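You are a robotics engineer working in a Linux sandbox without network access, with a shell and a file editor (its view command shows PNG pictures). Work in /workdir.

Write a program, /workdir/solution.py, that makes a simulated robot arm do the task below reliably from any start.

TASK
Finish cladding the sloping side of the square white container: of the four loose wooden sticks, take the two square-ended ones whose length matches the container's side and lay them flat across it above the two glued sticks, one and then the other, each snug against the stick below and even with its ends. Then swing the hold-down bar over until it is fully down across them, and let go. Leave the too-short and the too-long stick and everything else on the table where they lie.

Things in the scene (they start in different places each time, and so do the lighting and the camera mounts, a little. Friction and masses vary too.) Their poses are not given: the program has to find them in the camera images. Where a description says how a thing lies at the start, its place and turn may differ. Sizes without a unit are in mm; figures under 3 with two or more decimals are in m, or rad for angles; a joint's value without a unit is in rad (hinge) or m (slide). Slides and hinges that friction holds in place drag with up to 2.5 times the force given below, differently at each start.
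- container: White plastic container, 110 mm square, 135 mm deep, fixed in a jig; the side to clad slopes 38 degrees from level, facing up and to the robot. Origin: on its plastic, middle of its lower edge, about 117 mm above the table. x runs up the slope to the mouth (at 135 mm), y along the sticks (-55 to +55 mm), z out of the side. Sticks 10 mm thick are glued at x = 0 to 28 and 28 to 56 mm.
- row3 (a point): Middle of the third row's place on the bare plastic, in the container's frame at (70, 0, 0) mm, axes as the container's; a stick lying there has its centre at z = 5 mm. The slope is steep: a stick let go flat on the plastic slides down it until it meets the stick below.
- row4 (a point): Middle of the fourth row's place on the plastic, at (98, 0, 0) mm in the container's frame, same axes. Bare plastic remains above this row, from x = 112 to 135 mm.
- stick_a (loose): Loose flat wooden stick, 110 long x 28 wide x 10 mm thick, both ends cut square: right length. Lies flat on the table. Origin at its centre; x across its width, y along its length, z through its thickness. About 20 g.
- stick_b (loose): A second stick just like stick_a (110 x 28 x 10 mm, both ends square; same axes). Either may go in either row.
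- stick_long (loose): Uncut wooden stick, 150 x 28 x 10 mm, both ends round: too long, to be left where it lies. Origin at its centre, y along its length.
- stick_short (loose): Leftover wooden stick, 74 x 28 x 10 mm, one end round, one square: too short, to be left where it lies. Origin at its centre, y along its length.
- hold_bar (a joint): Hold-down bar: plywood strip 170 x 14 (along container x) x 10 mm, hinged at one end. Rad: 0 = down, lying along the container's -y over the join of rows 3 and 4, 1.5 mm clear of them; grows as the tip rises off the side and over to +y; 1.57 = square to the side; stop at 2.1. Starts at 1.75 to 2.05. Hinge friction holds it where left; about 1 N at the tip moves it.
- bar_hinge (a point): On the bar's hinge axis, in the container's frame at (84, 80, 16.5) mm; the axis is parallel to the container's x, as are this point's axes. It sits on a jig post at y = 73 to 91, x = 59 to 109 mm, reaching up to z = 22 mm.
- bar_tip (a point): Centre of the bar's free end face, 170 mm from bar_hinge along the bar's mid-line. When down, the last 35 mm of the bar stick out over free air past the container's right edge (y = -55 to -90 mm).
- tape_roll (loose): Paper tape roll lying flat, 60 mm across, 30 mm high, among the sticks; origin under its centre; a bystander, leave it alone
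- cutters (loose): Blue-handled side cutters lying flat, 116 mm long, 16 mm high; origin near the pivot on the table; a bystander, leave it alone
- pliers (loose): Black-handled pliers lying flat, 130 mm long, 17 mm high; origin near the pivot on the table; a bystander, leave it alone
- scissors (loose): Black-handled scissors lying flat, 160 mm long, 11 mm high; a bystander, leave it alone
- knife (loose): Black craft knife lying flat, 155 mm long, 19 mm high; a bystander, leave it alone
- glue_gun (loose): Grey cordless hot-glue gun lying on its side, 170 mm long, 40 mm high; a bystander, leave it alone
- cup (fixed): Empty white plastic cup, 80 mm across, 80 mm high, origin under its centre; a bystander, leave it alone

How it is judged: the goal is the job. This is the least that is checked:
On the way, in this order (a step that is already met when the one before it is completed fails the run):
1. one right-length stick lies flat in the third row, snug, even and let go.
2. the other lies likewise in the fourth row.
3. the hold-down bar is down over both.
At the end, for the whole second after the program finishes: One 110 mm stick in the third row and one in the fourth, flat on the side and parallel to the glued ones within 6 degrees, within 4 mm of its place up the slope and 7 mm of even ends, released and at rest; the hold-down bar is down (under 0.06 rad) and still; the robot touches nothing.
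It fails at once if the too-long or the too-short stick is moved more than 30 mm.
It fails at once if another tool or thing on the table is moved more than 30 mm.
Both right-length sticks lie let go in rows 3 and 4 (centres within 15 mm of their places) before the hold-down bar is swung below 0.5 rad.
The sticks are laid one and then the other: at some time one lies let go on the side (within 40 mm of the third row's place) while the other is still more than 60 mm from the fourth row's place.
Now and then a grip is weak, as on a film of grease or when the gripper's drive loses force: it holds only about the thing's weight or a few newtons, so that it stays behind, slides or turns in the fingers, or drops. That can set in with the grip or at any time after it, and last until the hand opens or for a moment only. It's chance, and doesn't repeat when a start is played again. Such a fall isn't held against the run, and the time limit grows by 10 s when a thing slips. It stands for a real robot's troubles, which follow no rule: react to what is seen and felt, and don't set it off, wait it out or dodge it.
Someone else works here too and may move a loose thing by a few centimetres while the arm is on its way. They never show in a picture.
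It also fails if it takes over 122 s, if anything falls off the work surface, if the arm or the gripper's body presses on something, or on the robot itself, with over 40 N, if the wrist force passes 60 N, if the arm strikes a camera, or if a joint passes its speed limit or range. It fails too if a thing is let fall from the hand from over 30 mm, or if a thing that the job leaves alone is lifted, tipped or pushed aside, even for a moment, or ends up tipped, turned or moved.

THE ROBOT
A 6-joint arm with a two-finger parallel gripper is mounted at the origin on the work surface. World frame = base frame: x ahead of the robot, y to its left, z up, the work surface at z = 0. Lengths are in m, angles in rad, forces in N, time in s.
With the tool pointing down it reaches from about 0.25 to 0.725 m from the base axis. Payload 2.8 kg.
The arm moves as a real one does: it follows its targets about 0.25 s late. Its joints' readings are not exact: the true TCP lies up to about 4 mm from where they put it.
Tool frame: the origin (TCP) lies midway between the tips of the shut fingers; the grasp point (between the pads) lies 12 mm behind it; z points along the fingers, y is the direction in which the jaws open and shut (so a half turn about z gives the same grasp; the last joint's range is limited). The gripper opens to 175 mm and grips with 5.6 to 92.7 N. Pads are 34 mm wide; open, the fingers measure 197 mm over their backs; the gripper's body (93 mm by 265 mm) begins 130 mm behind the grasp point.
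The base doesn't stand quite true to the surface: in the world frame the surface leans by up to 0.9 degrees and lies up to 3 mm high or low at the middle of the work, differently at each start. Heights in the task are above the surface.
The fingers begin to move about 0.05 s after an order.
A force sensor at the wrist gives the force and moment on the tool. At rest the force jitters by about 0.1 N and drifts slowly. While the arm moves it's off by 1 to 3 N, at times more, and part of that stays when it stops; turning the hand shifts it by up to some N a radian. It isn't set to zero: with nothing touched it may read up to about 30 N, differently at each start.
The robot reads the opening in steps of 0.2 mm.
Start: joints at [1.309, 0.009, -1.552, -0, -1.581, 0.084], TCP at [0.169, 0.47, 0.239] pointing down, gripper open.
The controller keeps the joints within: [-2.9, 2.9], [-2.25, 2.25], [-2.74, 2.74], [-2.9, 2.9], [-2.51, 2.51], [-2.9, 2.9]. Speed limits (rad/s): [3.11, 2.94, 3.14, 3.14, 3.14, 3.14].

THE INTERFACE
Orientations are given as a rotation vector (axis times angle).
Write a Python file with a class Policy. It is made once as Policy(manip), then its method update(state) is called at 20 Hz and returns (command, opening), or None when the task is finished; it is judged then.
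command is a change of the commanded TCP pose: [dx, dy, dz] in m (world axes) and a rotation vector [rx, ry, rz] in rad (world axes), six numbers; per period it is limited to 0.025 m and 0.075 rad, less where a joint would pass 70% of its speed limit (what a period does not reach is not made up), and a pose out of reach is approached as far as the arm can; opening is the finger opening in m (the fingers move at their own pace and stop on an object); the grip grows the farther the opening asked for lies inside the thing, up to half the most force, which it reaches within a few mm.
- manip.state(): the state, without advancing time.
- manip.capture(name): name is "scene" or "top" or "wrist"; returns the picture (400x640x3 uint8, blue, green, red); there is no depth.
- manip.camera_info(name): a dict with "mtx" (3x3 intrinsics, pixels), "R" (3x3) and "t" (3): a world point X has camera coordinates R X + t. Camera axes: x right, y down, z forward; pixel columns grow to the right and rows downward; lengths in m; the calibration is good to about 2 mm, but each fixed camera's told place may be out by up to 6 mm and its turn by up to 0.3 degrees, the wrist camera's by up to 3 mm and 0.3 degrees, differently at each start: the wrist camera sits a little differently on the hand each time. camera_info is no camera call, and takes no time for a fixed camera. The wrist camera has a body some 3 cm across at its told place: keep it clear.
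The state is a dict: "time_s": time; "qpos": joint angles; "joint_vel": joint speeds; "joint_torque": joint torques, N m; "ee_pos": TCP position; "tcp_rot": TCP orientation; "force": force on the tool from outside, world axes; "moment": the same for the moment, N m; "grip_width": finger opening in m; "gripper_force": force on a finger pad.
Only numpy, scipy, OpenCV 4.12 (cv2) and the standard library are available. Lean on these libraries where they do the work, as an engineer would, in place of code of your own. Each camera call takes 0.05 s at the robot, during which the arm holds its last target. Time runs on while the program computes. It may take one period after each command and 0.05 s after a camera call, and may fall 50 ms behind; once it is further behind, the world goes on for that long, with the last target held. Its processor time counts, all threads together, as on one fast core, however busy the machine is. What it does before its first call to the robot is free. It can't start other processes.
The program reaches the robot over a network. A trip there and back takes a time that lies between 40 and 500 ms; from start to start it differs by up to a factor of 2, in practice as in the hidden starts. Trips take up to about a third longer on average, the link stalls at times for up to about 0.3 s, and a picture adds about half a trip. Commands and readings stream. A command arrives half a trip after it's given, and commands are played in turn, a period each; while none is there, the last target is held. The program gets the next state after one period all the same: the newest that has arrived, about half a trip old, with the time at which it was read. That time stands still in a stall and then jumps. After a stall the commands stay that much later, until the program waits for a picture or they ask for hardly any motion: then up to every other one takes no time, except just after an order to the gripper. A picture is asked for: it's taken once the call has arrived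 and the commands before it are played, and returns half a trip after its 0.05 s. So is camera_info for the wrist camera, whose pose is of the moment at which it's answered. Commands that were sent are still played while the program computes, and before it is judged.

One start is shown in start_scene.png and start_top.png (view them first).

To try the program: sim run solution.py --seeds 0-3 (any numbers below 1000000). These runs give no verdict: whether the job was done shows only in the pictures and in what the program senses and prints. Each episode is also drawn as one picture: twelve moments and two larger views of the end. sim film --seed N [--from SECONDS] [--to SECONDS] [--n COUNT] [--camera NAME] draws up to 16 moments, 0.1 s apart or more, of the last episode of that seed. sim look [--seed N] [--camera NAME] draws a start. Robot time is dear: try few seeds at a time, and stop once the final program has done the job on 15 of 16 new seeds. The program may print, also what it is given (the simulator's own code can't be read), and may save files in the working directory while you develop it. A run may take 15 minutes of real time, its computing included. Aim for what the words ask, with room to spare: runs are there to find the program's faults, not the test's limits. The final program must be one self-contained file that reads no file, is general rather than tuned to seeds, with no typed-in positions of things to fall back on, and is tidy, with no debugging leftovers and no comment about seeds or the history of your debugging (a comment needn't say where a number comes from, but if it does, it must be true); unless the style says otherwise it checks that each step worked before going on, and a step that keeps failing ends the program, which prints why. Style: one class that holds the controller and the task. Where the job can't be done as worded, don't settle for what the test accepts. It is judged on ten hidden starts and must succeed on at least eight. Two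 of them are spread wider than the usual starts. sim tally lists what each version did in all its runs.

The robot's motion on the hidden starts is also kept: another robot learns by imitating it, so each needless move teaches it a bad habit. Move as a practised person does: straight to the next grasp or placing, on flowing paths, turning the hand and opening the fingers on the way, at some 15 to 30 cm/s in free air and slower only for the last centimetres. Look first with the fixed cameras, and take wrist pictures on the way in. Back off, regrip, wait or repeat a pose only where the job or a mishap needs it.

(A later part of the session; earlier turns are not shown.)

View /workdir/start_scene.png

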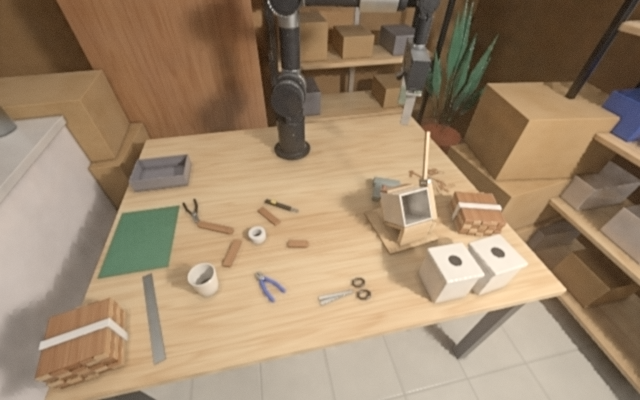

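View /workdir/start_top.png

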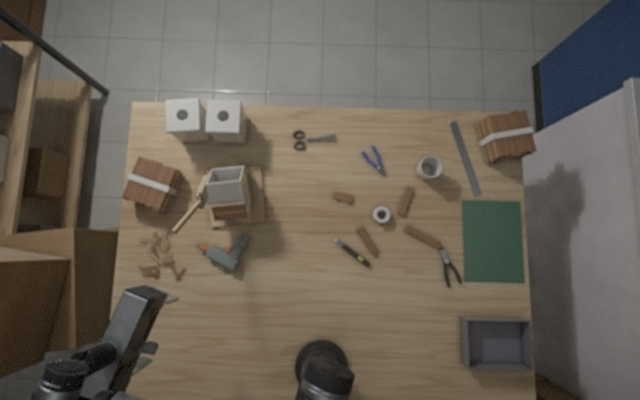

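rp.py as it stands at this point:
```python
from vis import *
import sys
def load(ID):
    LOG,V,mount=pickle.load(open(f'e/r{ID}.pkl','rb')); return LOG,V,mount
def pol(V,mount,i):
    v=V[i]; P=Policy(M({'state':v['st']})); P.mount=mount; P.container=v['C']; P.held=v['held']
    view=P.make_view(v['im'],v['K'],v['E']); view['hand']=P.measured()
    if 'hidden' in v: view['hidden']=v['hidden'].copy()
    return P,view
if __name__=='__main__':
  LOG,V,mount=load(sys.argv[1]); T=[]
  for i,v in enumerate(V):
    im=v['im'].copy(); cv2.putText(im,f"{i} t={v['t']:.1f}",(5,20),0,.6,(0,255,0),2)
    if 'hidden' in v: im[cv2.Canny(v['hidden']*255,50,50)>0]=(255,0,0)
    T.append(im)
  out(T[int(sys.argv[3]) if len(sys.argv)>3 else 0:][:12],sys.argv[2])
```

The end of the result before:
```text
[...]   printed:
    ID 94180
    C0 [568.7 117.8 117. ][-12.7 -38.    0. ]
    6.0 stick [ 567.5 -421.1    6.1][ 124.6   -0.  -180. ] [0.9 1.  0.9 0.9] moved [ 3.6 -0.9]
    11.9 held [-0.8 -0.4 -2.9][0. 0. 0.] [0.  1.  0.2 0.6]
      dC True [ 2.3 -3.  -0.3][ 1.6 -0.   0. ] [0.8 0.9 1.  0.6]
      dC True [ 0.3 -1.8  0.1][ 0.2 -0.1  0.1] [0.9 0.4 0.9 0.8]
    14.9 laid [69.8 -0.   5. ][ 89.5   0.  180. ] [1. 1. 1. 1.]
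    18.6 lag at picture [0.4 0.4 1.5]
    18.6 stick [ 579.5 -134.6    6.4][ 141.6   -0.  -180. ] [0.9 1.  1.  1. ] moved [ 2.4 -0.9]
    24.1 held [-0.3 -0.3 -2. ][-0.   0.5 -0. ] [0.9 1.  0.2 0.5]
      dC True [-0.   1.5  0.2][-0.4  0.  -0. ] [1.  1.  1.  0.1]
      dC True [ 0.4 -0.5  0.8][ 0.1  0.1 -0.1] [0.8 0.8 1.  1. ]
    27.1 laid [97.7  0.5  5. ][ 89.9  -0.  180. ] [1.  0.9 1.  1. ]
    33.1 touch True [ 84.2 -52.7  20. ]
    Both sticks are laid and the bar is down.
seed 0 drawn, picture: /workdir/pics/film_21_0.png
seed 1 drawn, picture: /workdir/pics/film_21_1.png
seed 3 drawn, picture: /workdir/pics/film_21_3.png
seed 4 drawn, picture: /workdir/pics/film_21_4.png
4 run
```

View /workdir/pics/film_21_0.png

```bash
cd /workdir; cat > lg.py <<'E'
from rp import *
LOG,V,mount=load(sys.argv[1]); a,b=map(float,sys.argv[2:4]); k=int(sys.argv[4])
C=V[-1]['C']; last=None
for i,(st,p,o) in enumerate(LOG):
    t=st['time_s']
    if a<t<b and i%k==0:
        sp=norm(p[:3,3]-LOG[i-1][1][:3,3])*20*100
        print('%.2f'%t,st['ee_pos']*1e3,'c',(inv(C)@np.r_[st['ee_pos'],1])[:3]*1e3,'v%.0f'%sp,st['force']-LOG[0][0]['force'],o,round(st['grip_width']*1e3,1),round(st['gripper_force'],1),np.round(st['qpos'],1))
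E
python3 lg.py 41626 0 33 4; python3 rp.py 41626 /tmp/a.png 2
```

View /tmp/a.png

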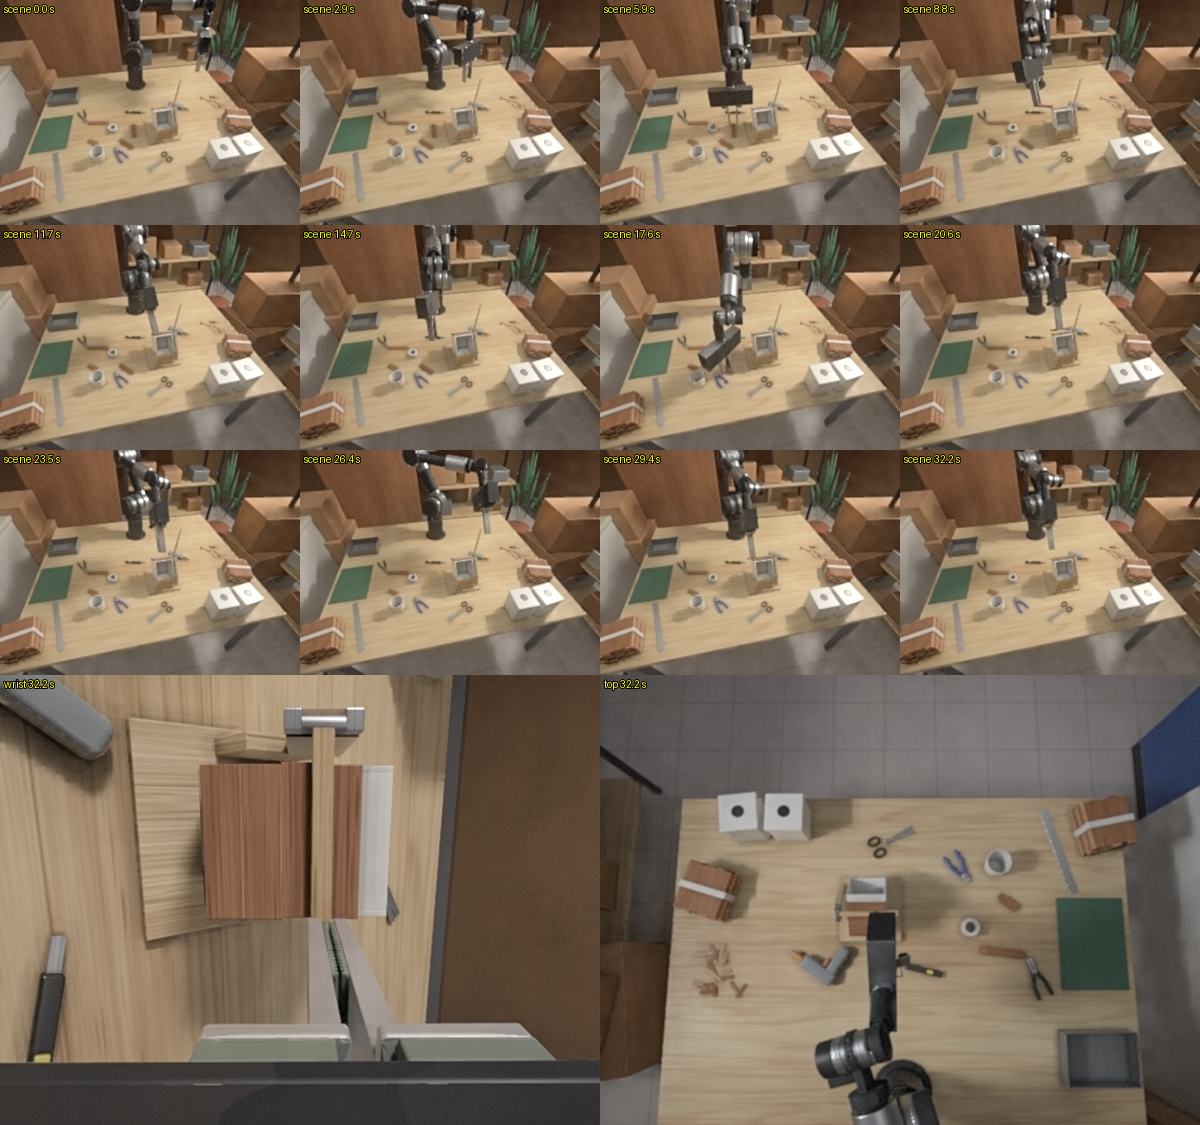

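```text
1.29 [169.4 470.1 237.9] c [-163.   377.3  281.2] v10 [ 0.  -0.1 -0.1] 0.174902 174.9 0.0 [ 1.3  0.  -1.6  0.  -1.6  0.1]
1.51 [169.4 470.1 238. ] c [-162.9  377.4  281.3] v25 [ 0.2  0.2 -0.4] 0.174902 174.9 0.0 [ 1.3  0.  -1.6  0.  -1.6  0.1]
1.70 [169.7 468.7 240.9] c [-160.9  376.   283.3] v28 [-0.3  1.1  0.3] 0.06 174.9 0.0 [ 1.3  0.  -1.6  0.  -1.6  0.1]
1.90 [174.5 448.4 240.5] c [-157.5  355.6  280.1] v28 [-0.1  1.2  0.1] 0.06 174.9 0.0 [ 1.3 -0.  -1.6  0.  -1.6  0.1]
2.08 [183.8 410.5 236.9] c [-152.8  317.6  271.4] v28 [-0.3  0.5  0.1] 0.06 157.3 0.0 [ 1.2 -0.1 -1.7  0.  -1.6  0. ]
2.27 [197.8 361.8 229.6] c [-146.7  268.9  257.1] v28 [0.5 0.6 0.4] 0.06 110.0 0.0 [ 1.2 -0.2 -1.8 -0.  -1.6  0. ]
2.50 [218.3 304.3 218.5] c [-138.1  211.3  235.7] v28 [-0.4  0.  -0.2] 0.06 62.5 0.0 [ 1.1 -0.4 -1.9 -0.  -1.6  0. ]
2.70 [240.  254.5 207.6] c [-128.3  161.4  213.8] v28 [-0.   0.6 -0.6] 0.06 60.1 0.0 [ 1.  -0.5 -2.  -0.1 -1.6  0.1]
2.89 [263.9 208.4 196.7] c [-116.7  115.2  190.5] v28 [ 0.1 -0.9  0.4] 0.06 60.1 0.0 [ 0.9 -0.6 -2.1 -0.1 -1.5  0.1]
3.11 [294.2 158.4 184.2] c [-101.1   65.   161.8] v28 [ 0.9  0.7 -0. ] 0.06 60.1 0.0 [ 0.7 -0.6 -2.2 -0.1 -1.5  0.2]
3.29 [322.3 117.7 173.4] c [-86.   24.2 136.1] v28 [ 0.4 -0.4 -0.1] 0.06 60.1 0.0 [ 0.6 -0.7 -2.2 -0.1 -1.4  0.2]
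3.51 [358.9  69.8 162.4] c [-64.5 -24.  104.8] v28 [ 1.  -0.4 -0.2] 0.06 60.1 0.0 [ 0.4 -0.7 -2.3 -0.1 -1.4  0.2]
3.71 [391.9  27.5 148.1] c [-47.8 -66.4  73.2] v21 [ 0.1 -1.1  0.1] 0.06 60.1 0.0 [ 0.3 -0.6 -2.3 -0.1 -1.3  0.2]
3.91 [425.4 -12.8 130.3] c [ -32.9 -106.9   38.5] v9 [ 1.1 -0.5  0.2] 0.06 60.1 0.0 [ 0.1 -0.5 -2.2 -0.1 -1.2  0.2]
4.11 [455.6 -47.9 105.1] c [ -25.1 -142.1    0.1] v0 [ 1.5 -1.3  0.8] 0.06 59.9 0.0 [ 0.  -0.4 -2.2 -0.  -1.1  0.1]
4.31 [472.4 -68.5  74.6] c [ -30.9 -162.7  -34.3] v0 [ 0.9 -1.1 -0.9] 0.06 59.9 0.0 [-0.  -0.3 -2.2 -0.  -1.   0.1]
4.51 [480.2 -74.5  57.7] c [ -35.3 -168.7  -52.4] v0 [ 0.8 -0.7 -0.5] 0.06 59.9 0.0 [-0.1 -0.3 -2.2 -0.  -0.9  0.1]
5.22 [482.3 -75.9  49.6] c [ -38.7 -170.   -60.1] v8 [ 0.5 -0.6  0.4] 0.042 59.9 0.0 [-0.1 -0.2 -2.2 -0.  -0.9  0.1]
5.42 [482.3 -75.9  49.4] c [ -38.8 -170.   -60.2] v12 [ 0.5 -0.5  0.1] 0.042 56.0 0.0 [-0.1 -0.2 -2.2 -0.  -0.9  0.1]
5.62 [484.7 -76.9  48. ] c [ -37.7 -171.1  -62.8] v5 [-0.8  0.   0.2] 0.042 42.1 0.0 [-0.1 -0.2 -2.2 -0.  -0.9  0. ]
5.83 [494.5 -81.   41.2] c [ -34.3 -175.2  -74.2] v2 [ 1.2 -1.   1.3] 0.042 42.1 0.0 [-0.1 -0.1 -2.1 -0.  -0.9  0. ]
6.03 [497.8 -83.1  22.6] c [ -43.2 -177.2  -90.9] v0 [ 1.2 -0.4  0.1] 0.042 42.1 0.0 [-0.1 -0.  -2.   0.  -1.  -0. ]
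6.21 [496.8 -83.2  12.6] c [ -50.2 -177.2  -98.1] v0 [ 0.4 -0.7  0. ] 0.042 42.1 0.0 [-0.1  0.  -2.   0.  -1.  -0. ]
6.42 [498.6 -83.3   7.6] c [ -51.9 -177.3 -103.2] v0 [ 0.4 -0.5 -0.1] 0.018 42.1 0.0 [-0.1  0.  -2.   0.  -0.9 -0. ]
6.62 [499.  -83.4   6. ] c [ -52.5 -177.4 -104.7] v0 [ 0.5 -0.3  0.2] 0.018 42.1 0.0 [-0.1  0.  -2.   0.  -0.9 -0. ]
6.83 [499.2 -83.4   5.7] c [ -52.6 -177.4 -105. ] v9 [-0.9  0.   5.1] 0.018 27.3 46.3 [-0.1  0.  -2.   0.  -0.9 -0. ]
6.99 [499.2 -83.4   5.7] c [ -52.6 -177.4 -105. ] v23 [-1.6  0.   6.5] 0.018 27.3 46.3 [-0.1  0.  -2.   0.  -0.9 -0. ]
7.22 [499.6 -83.5   6.2] c [ -52.  -177.5 -104.8] v24 [ 0.9 -0.3 -1. ] 0.018 27.3 46.3 [-0.1  0.  -2.   0.  -0.9 -0. ]
7.42 [498.6 -83.3  24.8] c [ -41.3 -177.4  -89.6] v13 [-0.  -0.1 -1.2] 0.018 27.3 46.3 [-0.1  0.  -2.   0.  -1.  -0. ]
7.62 [501.6 -82.5  66.1] c [ -13.4 -176.9  -59. ] v11 [ 0.5 -0.6 -0.7] 0.018 27.3 46.3 [-0.1 -0.1 -2.   0.  -1.1 -0.1]
7.80 [504.3 -79.2 103.5] c [  11.9 -173.8  -31.3] v10 [ 0.3  0.2 -0.1] 0.018 27.3 46.3 [-0.1 -0.1 -2.   0.  -1.1 -0.2]
8.03 [507.9 -75.2 139.3] c [  36.9 -170.    -5.4] v10 [ 0.6 -0.3 -0.2] 0.018 27.3 46.3 [-0.1 -0.2 -2.   0.1 -1.1 -0.4]
8.22 [508.7 -70.3 160.1] c [  50.4 -165.3   10.5] v10 [-0.1  0.1  0.3] 0.018 27.3 46.3 [-0.1 -0.3 -2.   0.1 -1.1 -0.6]
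8.42 [512.5 -64.3 179.4] c [  65.4 -159.4   23.4] v12 [-0.  -0.3  0.4] 0.018 27.3 46.3 [-0.1 -0.3 -2.   0.1 -1.1 -0.9]
8.62 [517.5 -56.6 198.1] c [  80.9 -151.9   35. ] v15 [ 0.1 -1.  -0.4] 0.018 27.3 46.3 [-0.1 -0.4 -2.1  0.2 -1.1 -1.1]
8.82 [523.7 -47.9 214.7] c [  96.2 -143.3   44.2] v20 [-0.2  0.4 -0.6] 0.018 27.3 46.3 [-0.1 -0.5 -2.1  0.2 -1.  -1.3]
9.03 [534.1 -34.1 228.3] c [ 112.9 -129.7   48.5] v6 [-0.1 -1.   1.4] 0.018 27.3 46.3 [-0.1 -0.5 -2.1  0.2 -1.  -1.5]
9.22 [542.7  -4.1 227.6] c [119.5 -99.8  42.5] v0 [-0.5 -0.5 -0.7] 0.018 27.3 46.3 [-0.1 -0.6 -2.2  0.2 -0.9 -1.6]
9.43 [545.7  28.3 221.5] c [118.4 -67.4  35.8] v0 [-0.1  1.2  0.3] 0.018 27.3 46.3 [ 0.  -0.6 -2.2  0.1 -0.8 -1.6]
10.09 [546.6  46.9 215.5] c [115.7 -48.8  30.6] v3 [-0.3 -0.   0.1] 0.018 27.3 46.3 [ 0.1 -0.6 -2.3  0.1 -0.8 -1.6]
10.31 [546.6  47.2 215.4] c [115.6 -48.4  30.6] v10 [-0.2 -0.2 -0.1] 0.018 27.3 46.3 [ 0.1 -0.6 -2.3  0.1 -0.8 -1.6]
10.51 [546.4  47.6 215.2] c [115.3 -48.   30.5] v6 [-0.  -0.4  0.4] 0.018 27.3 46.3 [ 0.1 -0.6 -2.3  0.1 -0.8 -1.5]
10.68 [544.   52.1 210.8] c [110.7 -43.5  28.5] v3 [ 0.2 -0.2  1. ] 0.018 27.3 46.3 [ 0.1 -0.6 -2.3  0.1 -0.8 -1.5]
10.91 [540.1  59.5 195.8] c [ 98.4 -36.   19.2] v0 [ 0.2  0.1 -0.5] 0.018 27.3 46.3 [ 0.2 -0.6 -2.3  0.1 -0.8 -1.5]
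11.10 [539.5  60.9 186.8] c [ 92.4 -34.5  12.5] v0 [-0.3 -0.3 -0.3] 0.018 27.3 46.3 [ 0.2 -0.6 -2.3  0.1 -0.8 -1.5]
11.32 [539.3  61.  180.7] c [ 88.5 -34.3   7.8] v0 [-0.5 -0.1 -0.3] 0.033 27.3 46.3 [ 0.2 -0.6 -2.3  0.1 -0.7 -1.5]
11.49 [539.1  61.1 178.6] c [ 87.1 -34.2   6.2] v0 [-0.3  0.1 -0.2] 0.033 27.3 46.3 [ 0.2 -0.6 -2.3  0.1 -0.7 -1.5]
11.72 [539.1  61.2 178. ] c [ 86.7 -34.1   5.8] v3 [-0.4  0.1  0.2] 0.033 32.5 0.2 [ 0.2 -0.6 -2.3  0.1 -0.7 -1.5]
11.92 [539.1  61.2 177.9] c [ 86.6 -34.1   5.7] v16 [-0.2  0.   0.3] 0.033 33.0 0.1 [ 0.2 -0.6 -2.3  0.1 -0.7 -1.5]
12.12 [539.   61.3 177.7] c [ 86.5 -34.1   5.6] v7 [-0.1  0.1  0.3] 0.033 33.0 0.1 [ 0.2 -0.6 -2.3  0.1 -0.7 -1.5]
12.32 [533.1  59.4 183.3] c [ 85.2 -36.   13.7] v0 [ 0.4 -0.7 -1.1] 0.06 33.0 0.0 [ 0.2 -0.6 -2.3  0.  -0.8 -1.5]
12.52 [519.1  63.4 199.6] c [ 84.3 -31.9  35.1] v0 [-0.8  0.9  0.3] 0.06 35.8 0.0 [ 0.3 -0.7 -2.3 -0.1 -0.8 -1.3]
12.72 [512.3  71.8 210. ] c [ 85.4 -23.5  47.5] v1 [-0.6  0.6  0.1] 0.06 59.2 0.0 [ 0.4 -0.7 -2.4 -0.3 -0.9 -1.1]
13.43 [510.1  71.  213.6] c [ 86.  -24.3  51.6] v10 [-0.3  0.2  0.1] 0.06 60.1 0.0 [ 0.4 -0.7 -2.4 -0.3 -0.9 -1.1]
13.64 [510.   71.  213.5] c [ 85.8 -24.3  51.7] v25 [-0.1  0.  -0.2] 0.06 60.1 0.0 [ 0.4 -0.7 -2.4 -0.3 -0.9 -1.1]
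13.83 [508.5  68.9 215. ] c [ 85.5 -26.4  53.7] v28 [-0.5  0.6 -0.4] 0.06 60.1 0.0 [ 0.4 -0.7 -2.4 -0.3 -0.9 -1.1]
14.02 [505.4  54.  215.9] c [ 83.5 -41.3  56.4] v20 [-0.3  1.5  1.1] 0.06 60.1 0.0 [ 0.3 -0.7 -2.4 -0.3 -0.9 -1.2]
14.23 [499.5  11.5 202.3] c [ 70.1 -83.7  49.4] v18 [-1.7  0.4 -0.4] 0.06 60.1 0.0 [ 0.2 -0.8 -2.4 -0.1 -0.9 -1.3]
14.43 [509.1 -32.5 189.1] c [  69.  -127.7   33. ] v19 [-1.2 -0.3 -0.3] 0.06 60.1 0.0 [ 0.  -0.6 -2.3 -0.  -0.9 -1.4]
14.63 [527.8 -69.3 173.4] c [  73.7 -164.5    9.2] v25 [-0.3 -0.6 -0.2] 0.06 60.1 0.0 [-0.1 -0.4 -2.1  0.  -1.  -1.4]
14.84 [551.9 -96.9 159.8] c [  84.  -192.2  -16.4] v22 [-0.7  0.2 -0.2] 0.06 60.1 0.0 [-0.1 -0.1 -1.9  0.1 -1.1 -1.3]
15.04 [ 579.7 -120.5  143.8] c [  95.6 -216.   -46.2] v9 [-0.6 -0.1  1.1] 0.06 60.1 0.0 [-0.2  0.1 -1.7  0.  -1.2 -1.1]
15.24 [ 607.7 -143.2  113.3] c [  98.6 -238.7  -87.4] v0 [ 2.2 -0.   0.3] 0.06 60.1 0.0 [-0.2  0.3 -1.5  0.  -1.3 -1. ]
15.43 [ 618.3 -154.2   77.6] c [  84.8 -249.6 -122.1] v0 [ 0.7 -0.4 -1. ] 0.06 60.1 0.0 [-0.2  0.4 -1.4  0.  -1.3 -0.9]
15.62 [ 622.7 -158.3   58.8] c [  76.5 -253.6 -139.5] v1 [ 1.   0.  -0.6] 0.042 59.9 0.0 [-0.2  0.5 -1.4  0.  -1.3 -0.9]
16.28 [ 625.6 -160.8   50.9] c [  73.9 -256.1 -147.6] v11 [0.1 0.1 0. ] 0.042 59.9 0.0 [-0.2  0.5 -1.4  0.  -1.3 -0.9]
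16.53 [ 625.7 -160.8   50.7] c [  73.9 -256.1 -147.8] v10 [-0.   0.1  0.3] 0.042 46.0 0.0 [-0.2  0.5 -1.4  0.  -1.3 -0.9]
16.68 [ 627.5 -160.8   49.6] c [  74.7 -256.1 -149.8] v4 [-0.4 -0.5  0.6] 0.042 42.1 0.0 [-0.2  0.5 -1.4  0.  -1.3 -0.9]
16.92 [ 635.  -153.7   34.8] c [  71.5 -248.9 -166. ] v2 [ 0.3  0.2 -0.2] 0.042 42.1 0.0 [-0.2  0.5 -1.3  0.  -1.3 -0.9]
17.12 [ 638.5 -150.3   17.6] c [  63.6 -245.5 -181.7] v0 [0.3 0.2 0.5] 0.042 42.1 0.0 [-0.2  0.6 -1.4  0.  -1.2 -0.9]
17.33 [ 638.2 -149.6    6.7] c [  56.7 -244.8 -190.1] v0 [ 0.3 -0.  -0.2] 0.042 42.1 0.0 [-0.2  0.6 -1.4  0.  -1.2 -0.9]
17.52 [ 638.2 -149.5    2.5] c [  54.1 -244.6 -193.4] v0 [ 0.2  0.1 -0.2] 0.018 42.1 0.0 [-0.2  0.6 -1.4  0.  -1.2 -0.9]
17.70 [ 638.3 -149.4    1.4] c [  53.5 -244.5 -194.3] v0 [ 0.2 -0.1 -0. ] 0.018 36.5 0.0 [-0.2  0.6 -1.4  0.  -1.2 -0.9]
17.93 [ 638.3 -149.4    1.3] c [  53.4 -244.5 -194.4] v12 [-0.1  0.   2.7] 0.018 27.8 46.3 [-0.2  0.6 -1.4  0.  -1.2 -0.9]
18.13 [ 638.3 -149.4    1.3] c [  53.4 -244.5 -194.4] v26 [-1.2  0.4  6.5] 0.018 27.8 46.4 [-0.2  0.6 -1.4  0.  -1.2 -0.9]
18.33 [ 636.1 -149.     2.8] c [  52.7 -244.1 -191.9] v28 [-0.  -0.1 -2. ] 0.018 27.8 46.3 [-0.2  0.6 -1.4  0.  -1.2 -0.9]
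18.53 [ 636.7 -148.    32.6] c [  71.5 -243.3 -168.8] v25 [ 0.2 -0.2 -0.3] 0.018 27.8 46.3 [-0.2  0.5 -1.3  0.  -1.3 -0.9]
18.71 [ 637.5 -145.7   68.9] c [  94.6 -241.2 -140.7] v22 [ 1.2 -0.2  0.5] 0.018 27.8 46.3 [-0.2  0.5 -1.3  0.  -1.3 -0.9]
18.93 [ 633.1 -136.4  114.6] c [ 119.5 -232.1 -102.1] v23 [ 1.  -0.5 -0.4] 0.018 27.8 46.3 [-0.2  0.4 -1.4  0.  -1.3 -1. ]
19.13 [ 624.5 -116.7  162.8] c [ 142.7 -212.6  -58.9] v26 [-0.1 -1.1  0.7] 0.018 27.8 46.3 [-0.1  0.2 -1.5  0.  -1.2 -1.1]
19.30 [614.6 -95.4 193.7] c [ 154.2 -191.5  -28.5] v26 [-0.6 -0.3  0.6] 0.018 27.8 46.3 [-0.1  0.  -1.7  0.  -1.2 -1.3]
19.52 [597.9 -58.4 226.2] c [ 161.5 -154.5    7.4] v12 [-0.  -1.   0.5] 0.018 27.8 46.3 [-0.  -0.2 -1.9  0.  -1.  -1.4]
19.73 [578.9 -15.  243.4] c [ 157.6 -111.1   32.6] v1 [-1.5 -0.3  0.8] 0.018 27.8 46.3 [ 0.1 -0.4 -2.  -0.  -0.9 -1.4]
19.92 [567.8  28.4 243. ] c [149.1 -67.6  39.1] v0 [-1.1  0.3  0.1] 0.018 27.8 46.3 [ 0.2 -0.5 -2.1 -0.1 -0.9 -1.3]
20.13 [563.4  63.8 236.7] c [142.1 -32.   36.9] v0 [-0.1  0.7 -0.4] 0.018 27.8 46.3 [ 0.3 -0.5 -2.2 -0.2 -0.9 -1.2]
20.77 [563.2  75.9 233.1] c [139.8 -20.   34.2] v6 [-0.2  0.  -0.1] 0.018 27.8 46.3 [ 0.3 -0.5 -2.2 -0.3 -0.8 -1.1]
20.99 [563.1  76.2 232.5] c [139.4 -19.7  33.8] v10 [-0.2  0.1 -0.1] 0.018 27.8 46.3 [ 0.3 -0.5 -2.2 -0.3 -0.8 -1.1]
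21.19 [563.3  77.5 231.9] c [139.1 -18.4  33.2] v6 [-0.  -0.5  0.4] 0.018 27.8 46.3 [ 0.4 -0.5 -2.2 -0.3 -0.8 -1.1]
21.39 [563.6  86.1 224.8] c [135.1  -9.7  27.4] v2 [-0.3  0.4  0.3] 0.018 28.0 1.4 [ 0.4 -0.5 -2.2 -0.3 -0.8 -1.1]
21.58 [563.3  93.7 210.9] c [126.3  -2.   16.7] v0 [-0.4  0.7 -0.5] 0.018 27.6 46.3 [ 0.4 -0.5 -2.2 -0.3 -0.8 -1. ]
21.79 [563.4  95.9 199.9] c [119.6   0.2   8. ] v0 [-0.1  0.6 -0.1] 0.018 27.6 46.3 [ 0.4 -0.5 -2.3 -0.3 -0.8 -1. ]
21.99 [563.6  96.2 194.8] c [116.7   0.6   3.9] v0 [-2.1 -0.9  3.2] 0.033 27.6 46.4 [ 0.4 -0.5 -2.3 -0.3 -0.8 -1. ]
22.15 [563.9  96.2 194.4] c [116.7   0.6   3.3] v0 [-8.3 -2.5  9.4] 0.033 27.6 46.4 [ 0.4 -0.5 -2.3 -0.3 -0.8 -1. ]
22.39 [563.5  96.4 192.7] c [115.3   0.8   2.2] v1 [-0.3  0.2 -0.1] 0.033 33.0 0.0 [ 0.4 -0.5 -2.3 -0.3 -0.8 -1. ]
22.58 [563.5  96.5 192.6] c [115.2   0.8   2.2] v14 [-0.1  0.2  0.1] 0.033 33.0 0.0 [ 0.4 -0.5 -2.3 -0.3 -0.8 -1. ]
22.77 [563.6  96.5 192.7] c [115.3   0.9   2.2] v10 [-0.2  0.2  0.2] 0.033 33.0 0.1 [ 0.4 -0.5 -2.3 -0.3 -0.8 -1. ]
22.98 [563.5  96.9 192.8] c [115.4   1.3   2.3] v0 [-0.3 -0.  -0.8] 0.06 33.0 0.1 [ 0.4 -0.5 -2.3 -0.3 -0.8 -1. ]
23.19 [555.1  96.1 202.4] c [114.7   0.4  15. ] v0 [-0.3  0.2 -0.9] 0.06 33.0 0.0 [ 0.4 -0.5 -2.3 -0.3 -0.8 -1. ]
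23.34 [544.3  96.3 217.7] c [115.6   0.7  33.7] v0 [-0.2  0.4  0.8] 0.06 34.9 0.0 [ 0.4 -0.6 -2.3 -0.3 -0.8 -1. ]
24.06 [531.8  95.5 232.2] c [114.8  -0.1  52.9] v7 [-0.1  0.2 -0.2] 0.002 60.1 0.0 [ 0.4 -0.6 -2.3 -0.3 -0.9 -1. ]
24.38 [531.7  95.6 232.6] c [115.    0.   53.2] v19 [-0.1  0.  -0.2] 0.002 60.1 0.0 [ 0.4 -0.6 -2.3 -0.3 -0.9 -1. ]
24.60 [531.2  96.2 233. ] c [114.8   0.6  53.8] v20 [ 0.3 -0.3 -0.3] 0.002 36.7 0.0 [ 0.4 -0.6 -2.3 -0.3 -0.9 -1. ]
24.79 [528.  104.2 241.6] c [117.7   8.5  62.6] v20 [-0.4 -1.2 -0.5] 0.002 3.5 0.0 [ 0.5 -0.6 -2.2 -0.3 -0.9 -1. ]
25.00 [521.2 129.  263.4] c [126.   33.3  84. ] v20 [-0.7 -0.7  0.2] 0.002 2.0 0.0 [ 0.6 -0.6 -2.2 -0.4 -1.  -0.9]
25.21 [512.9 164.  280.1] c [130.2  68.2 102.2] v20 [ 0.3 -0.6  0.9] 0.002 2.0 0.0 [ 0.7 -0.6 -2.2 -0.4 -1.  -0.8]
25.40 [506.4 199.8 289.7] c [131.3 104.  113.8] v13 [-0.6  0.3  0.4] 0.002 2.0 0.0 [ 0.8 -0.5 -2.1 -0.5 -1.1 -0.7]
25.62 [500.5 241.9 295.9] c [131.  146.1 122.3] v11 [ 0.1 -0.2  0.2] 0.002 2.0 0.0 [ 0.9 -0.5 -2.1 -0.5 -1.1 -0.6]
25.77 [495.4 269.2 296.4] c [127.5 173.5 125.8] v9 [0.3 1.  1.1] 0.002 2.0 0.0 [ 0.9 -0.4 -2.  -0.6 -1.1 -0.5]
26.02 [478.4 297.6 289.6] c [110.3 202.1 130.9] v20 [-0.2  0.8  0.8] 0.002 2.0 0.0 [ 1.  -0.4 -2.  -0.6 -1.2 -0.4]
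26.17 [466.4 299.3 280.4] c [ 95.2 203.9 131.1] v20 [-0.6  0.9 -1. ] 0.002 2.0 0.0 [ 1.  -0.4 -2.  -0.6 -1.2 -0.4]
26.39 [456.  282.4 282. ] c [ 87.8 187.1 138.8] v20 [0.5 0.3 0. ] 0.002 2.0 0.0 [ 1.  -0.5 -2.1 -0.6 -1.2 -0.4]
26.62 [445.8 247.8 294.9] c [ 87.4 152.5 155.3] v20 [-0.6  2.2 -0.5] 0.002 2.0 0.6 [ 1.  -0.6 -2.1 -0.6 -1.2 -0.5]
26.82 [440.7 211.3 301.6] c [ 87.2 116.  163.7] v20 [-1.6  1.6 -1.1] 0.002 2.0 0.7 [ 1.  -0.7 -2.2 -0.6 -1.2 -0.6]
26.92 [440.2 191.8 302.1] c [ 86.9  96.5 164.4] v20 [-1.3  2.8  0.1] 0.002 2.0 0.9 [ 0.9 -0.7 -2.2 -0.5 -1.2 -0.6]
27.22 [446.9 134.3 292.4] c [ 85.6  39.  152.7] v20 [ 0.6  0.8 -0.9] 0.002 2.0 0.8 [ 0.7 -0.8 -2.3 -0.5 -1.2 -0.8]
27.41 [451.6 116.2 286.1] c [ 85.2  20.9 144.8] v12 [-1.8  2.   1.4] 0.002 2.0 0.8 [ 0.7 -0.8 -2.3 -0.4 -1.2 -0.9]
27.61 [462.8  93.4 271.9] c [ 85.   -1.9 126.7] v6 [-2.3  0.7  1.5] 0.002 2.0 0.8 [ 0.6 -0.8 -2.3 -0.4 -1.1 -1. ]
27.79 [479.   71.6 252.9] c [ 85.8 -23.7 101.8] v2 [-2.5  0.8  0.8] 0.002 2.0 0.8 [ 0.5 -0.8 -2.3 -0.3 -1.  -1.1]
28.02 [501.1  53.1 224.7] c [ 85.5 -42.3  66. ] v0 [-0.8  1.5 -0.1] 0.002 2.0 0.7 [ 0.4 -0.8 -2.4 -0.3 -0.9 -1.1]
28.20 [513.9  46.5 208.4] c [ 85.5 -48.8  45.2] v0 [-1.4  1.6  0.2] 0.002 2.0 0.7 [ 0.3 -0.7 -2.4 -0.2 -0.9 -1.2]
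28.41 [522.5  44.  197.1] c [ 85.3 -51.3  31.1] v0 [-0.6  1.3  1.2] 0.002 2.0 0.6 [ 0.3 -0.7 -2.4 -0.2 -0.8 -1.2]
28.42 [522.7  43.9 196.8] c [ 85.3 -51.4  30.7] v0 [-0.9  1.5  1.4] 0.002 2.0 0.6 [ 0.3 -0.7 -2.4 -0.2 -0.8 -1.2]
28.77 [526.9  42.6 190.8] c [ 84.8 -52.7  23.4] v0 [-0.6  1.7  1.4] 0.002 2.0 0.6 [ 0.3 -0.7 -2.4 -0.2 -0.8 -1.2]
29.02 [527.4  42.4 190.1] c [ 84.7 -52.9  22.5] v0 [-0.3  1.6  1.8] 0.002 2.0 0.6 [ 0.3 -0.7 -2.4 -0.2 -0.8 -1.2]
29.22 [527.7  42.4 189.6] c [ 84.7 -53.   21.9] v0 [-0.2  1.1  1.5] 0.002 2.0 0.6 [ 0.3 -0.7 -2.4 -0.2 -0.8 -1.2]
29.41 [528.   42.3 189.1] c [ 84.6 -53.   21.4] v0 [-0.2  0.8  2. ] 0.002 2.0 0.6 [ 0.3 -0.7 -2.4 -0.2 -0.8 -1.2]
29.62 [528.3  42.3 188.7] c [ 84.6 -53.   20.8] v0 [-0.3  0.7  1.8] 0.002 2.0 0.6 [ 0.3 -0.7 -2.4 -0.2 -0.8 -1.2]
29.79 [528.5  42.3 188.4] c [ 84.6 -53.   20.5] v6 [-4.8  0.7  6.9] 0.002 2.0 4.1 [ 0.3 -0.7 -2.4 -0.2 -0.8 -1.2]
29.98 [528.7  42.3 188.2] c [ 84.6 -53.   20.2] v16 [-9.9  0.9 12.6] 0.002 2.0 8.0 [ 0.3 -0.7 -2.4 -0.2 -0.8 -1.2]
30.15 [528.9  42.3 188. ] c [ 84.6 -53.   20. ] v3 [-15.3   0.7  17.8] 0.002 2.0 11.5 [ 0.3 -0.7 -2.4 -0.2 -0.8 -1.2]
30.40 [529.   42.3 187.9] c [ 84.6 -53.   19.8] v0 [-19.1   0.9  21.8] 0.002 2.0 14.4 [ 0.3 -0.7 -2.4 -0.2 -0.8 -1.2]
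30.60 [522.2  40.3 193. ] c [ 82.4 -55.   28.1] v0 [ 0.5 -0.4 -0.9] 0.002 2.0 0.0 [ 0.3 -0.7 -2.4 -0.2 -0.8 -1.2]
```

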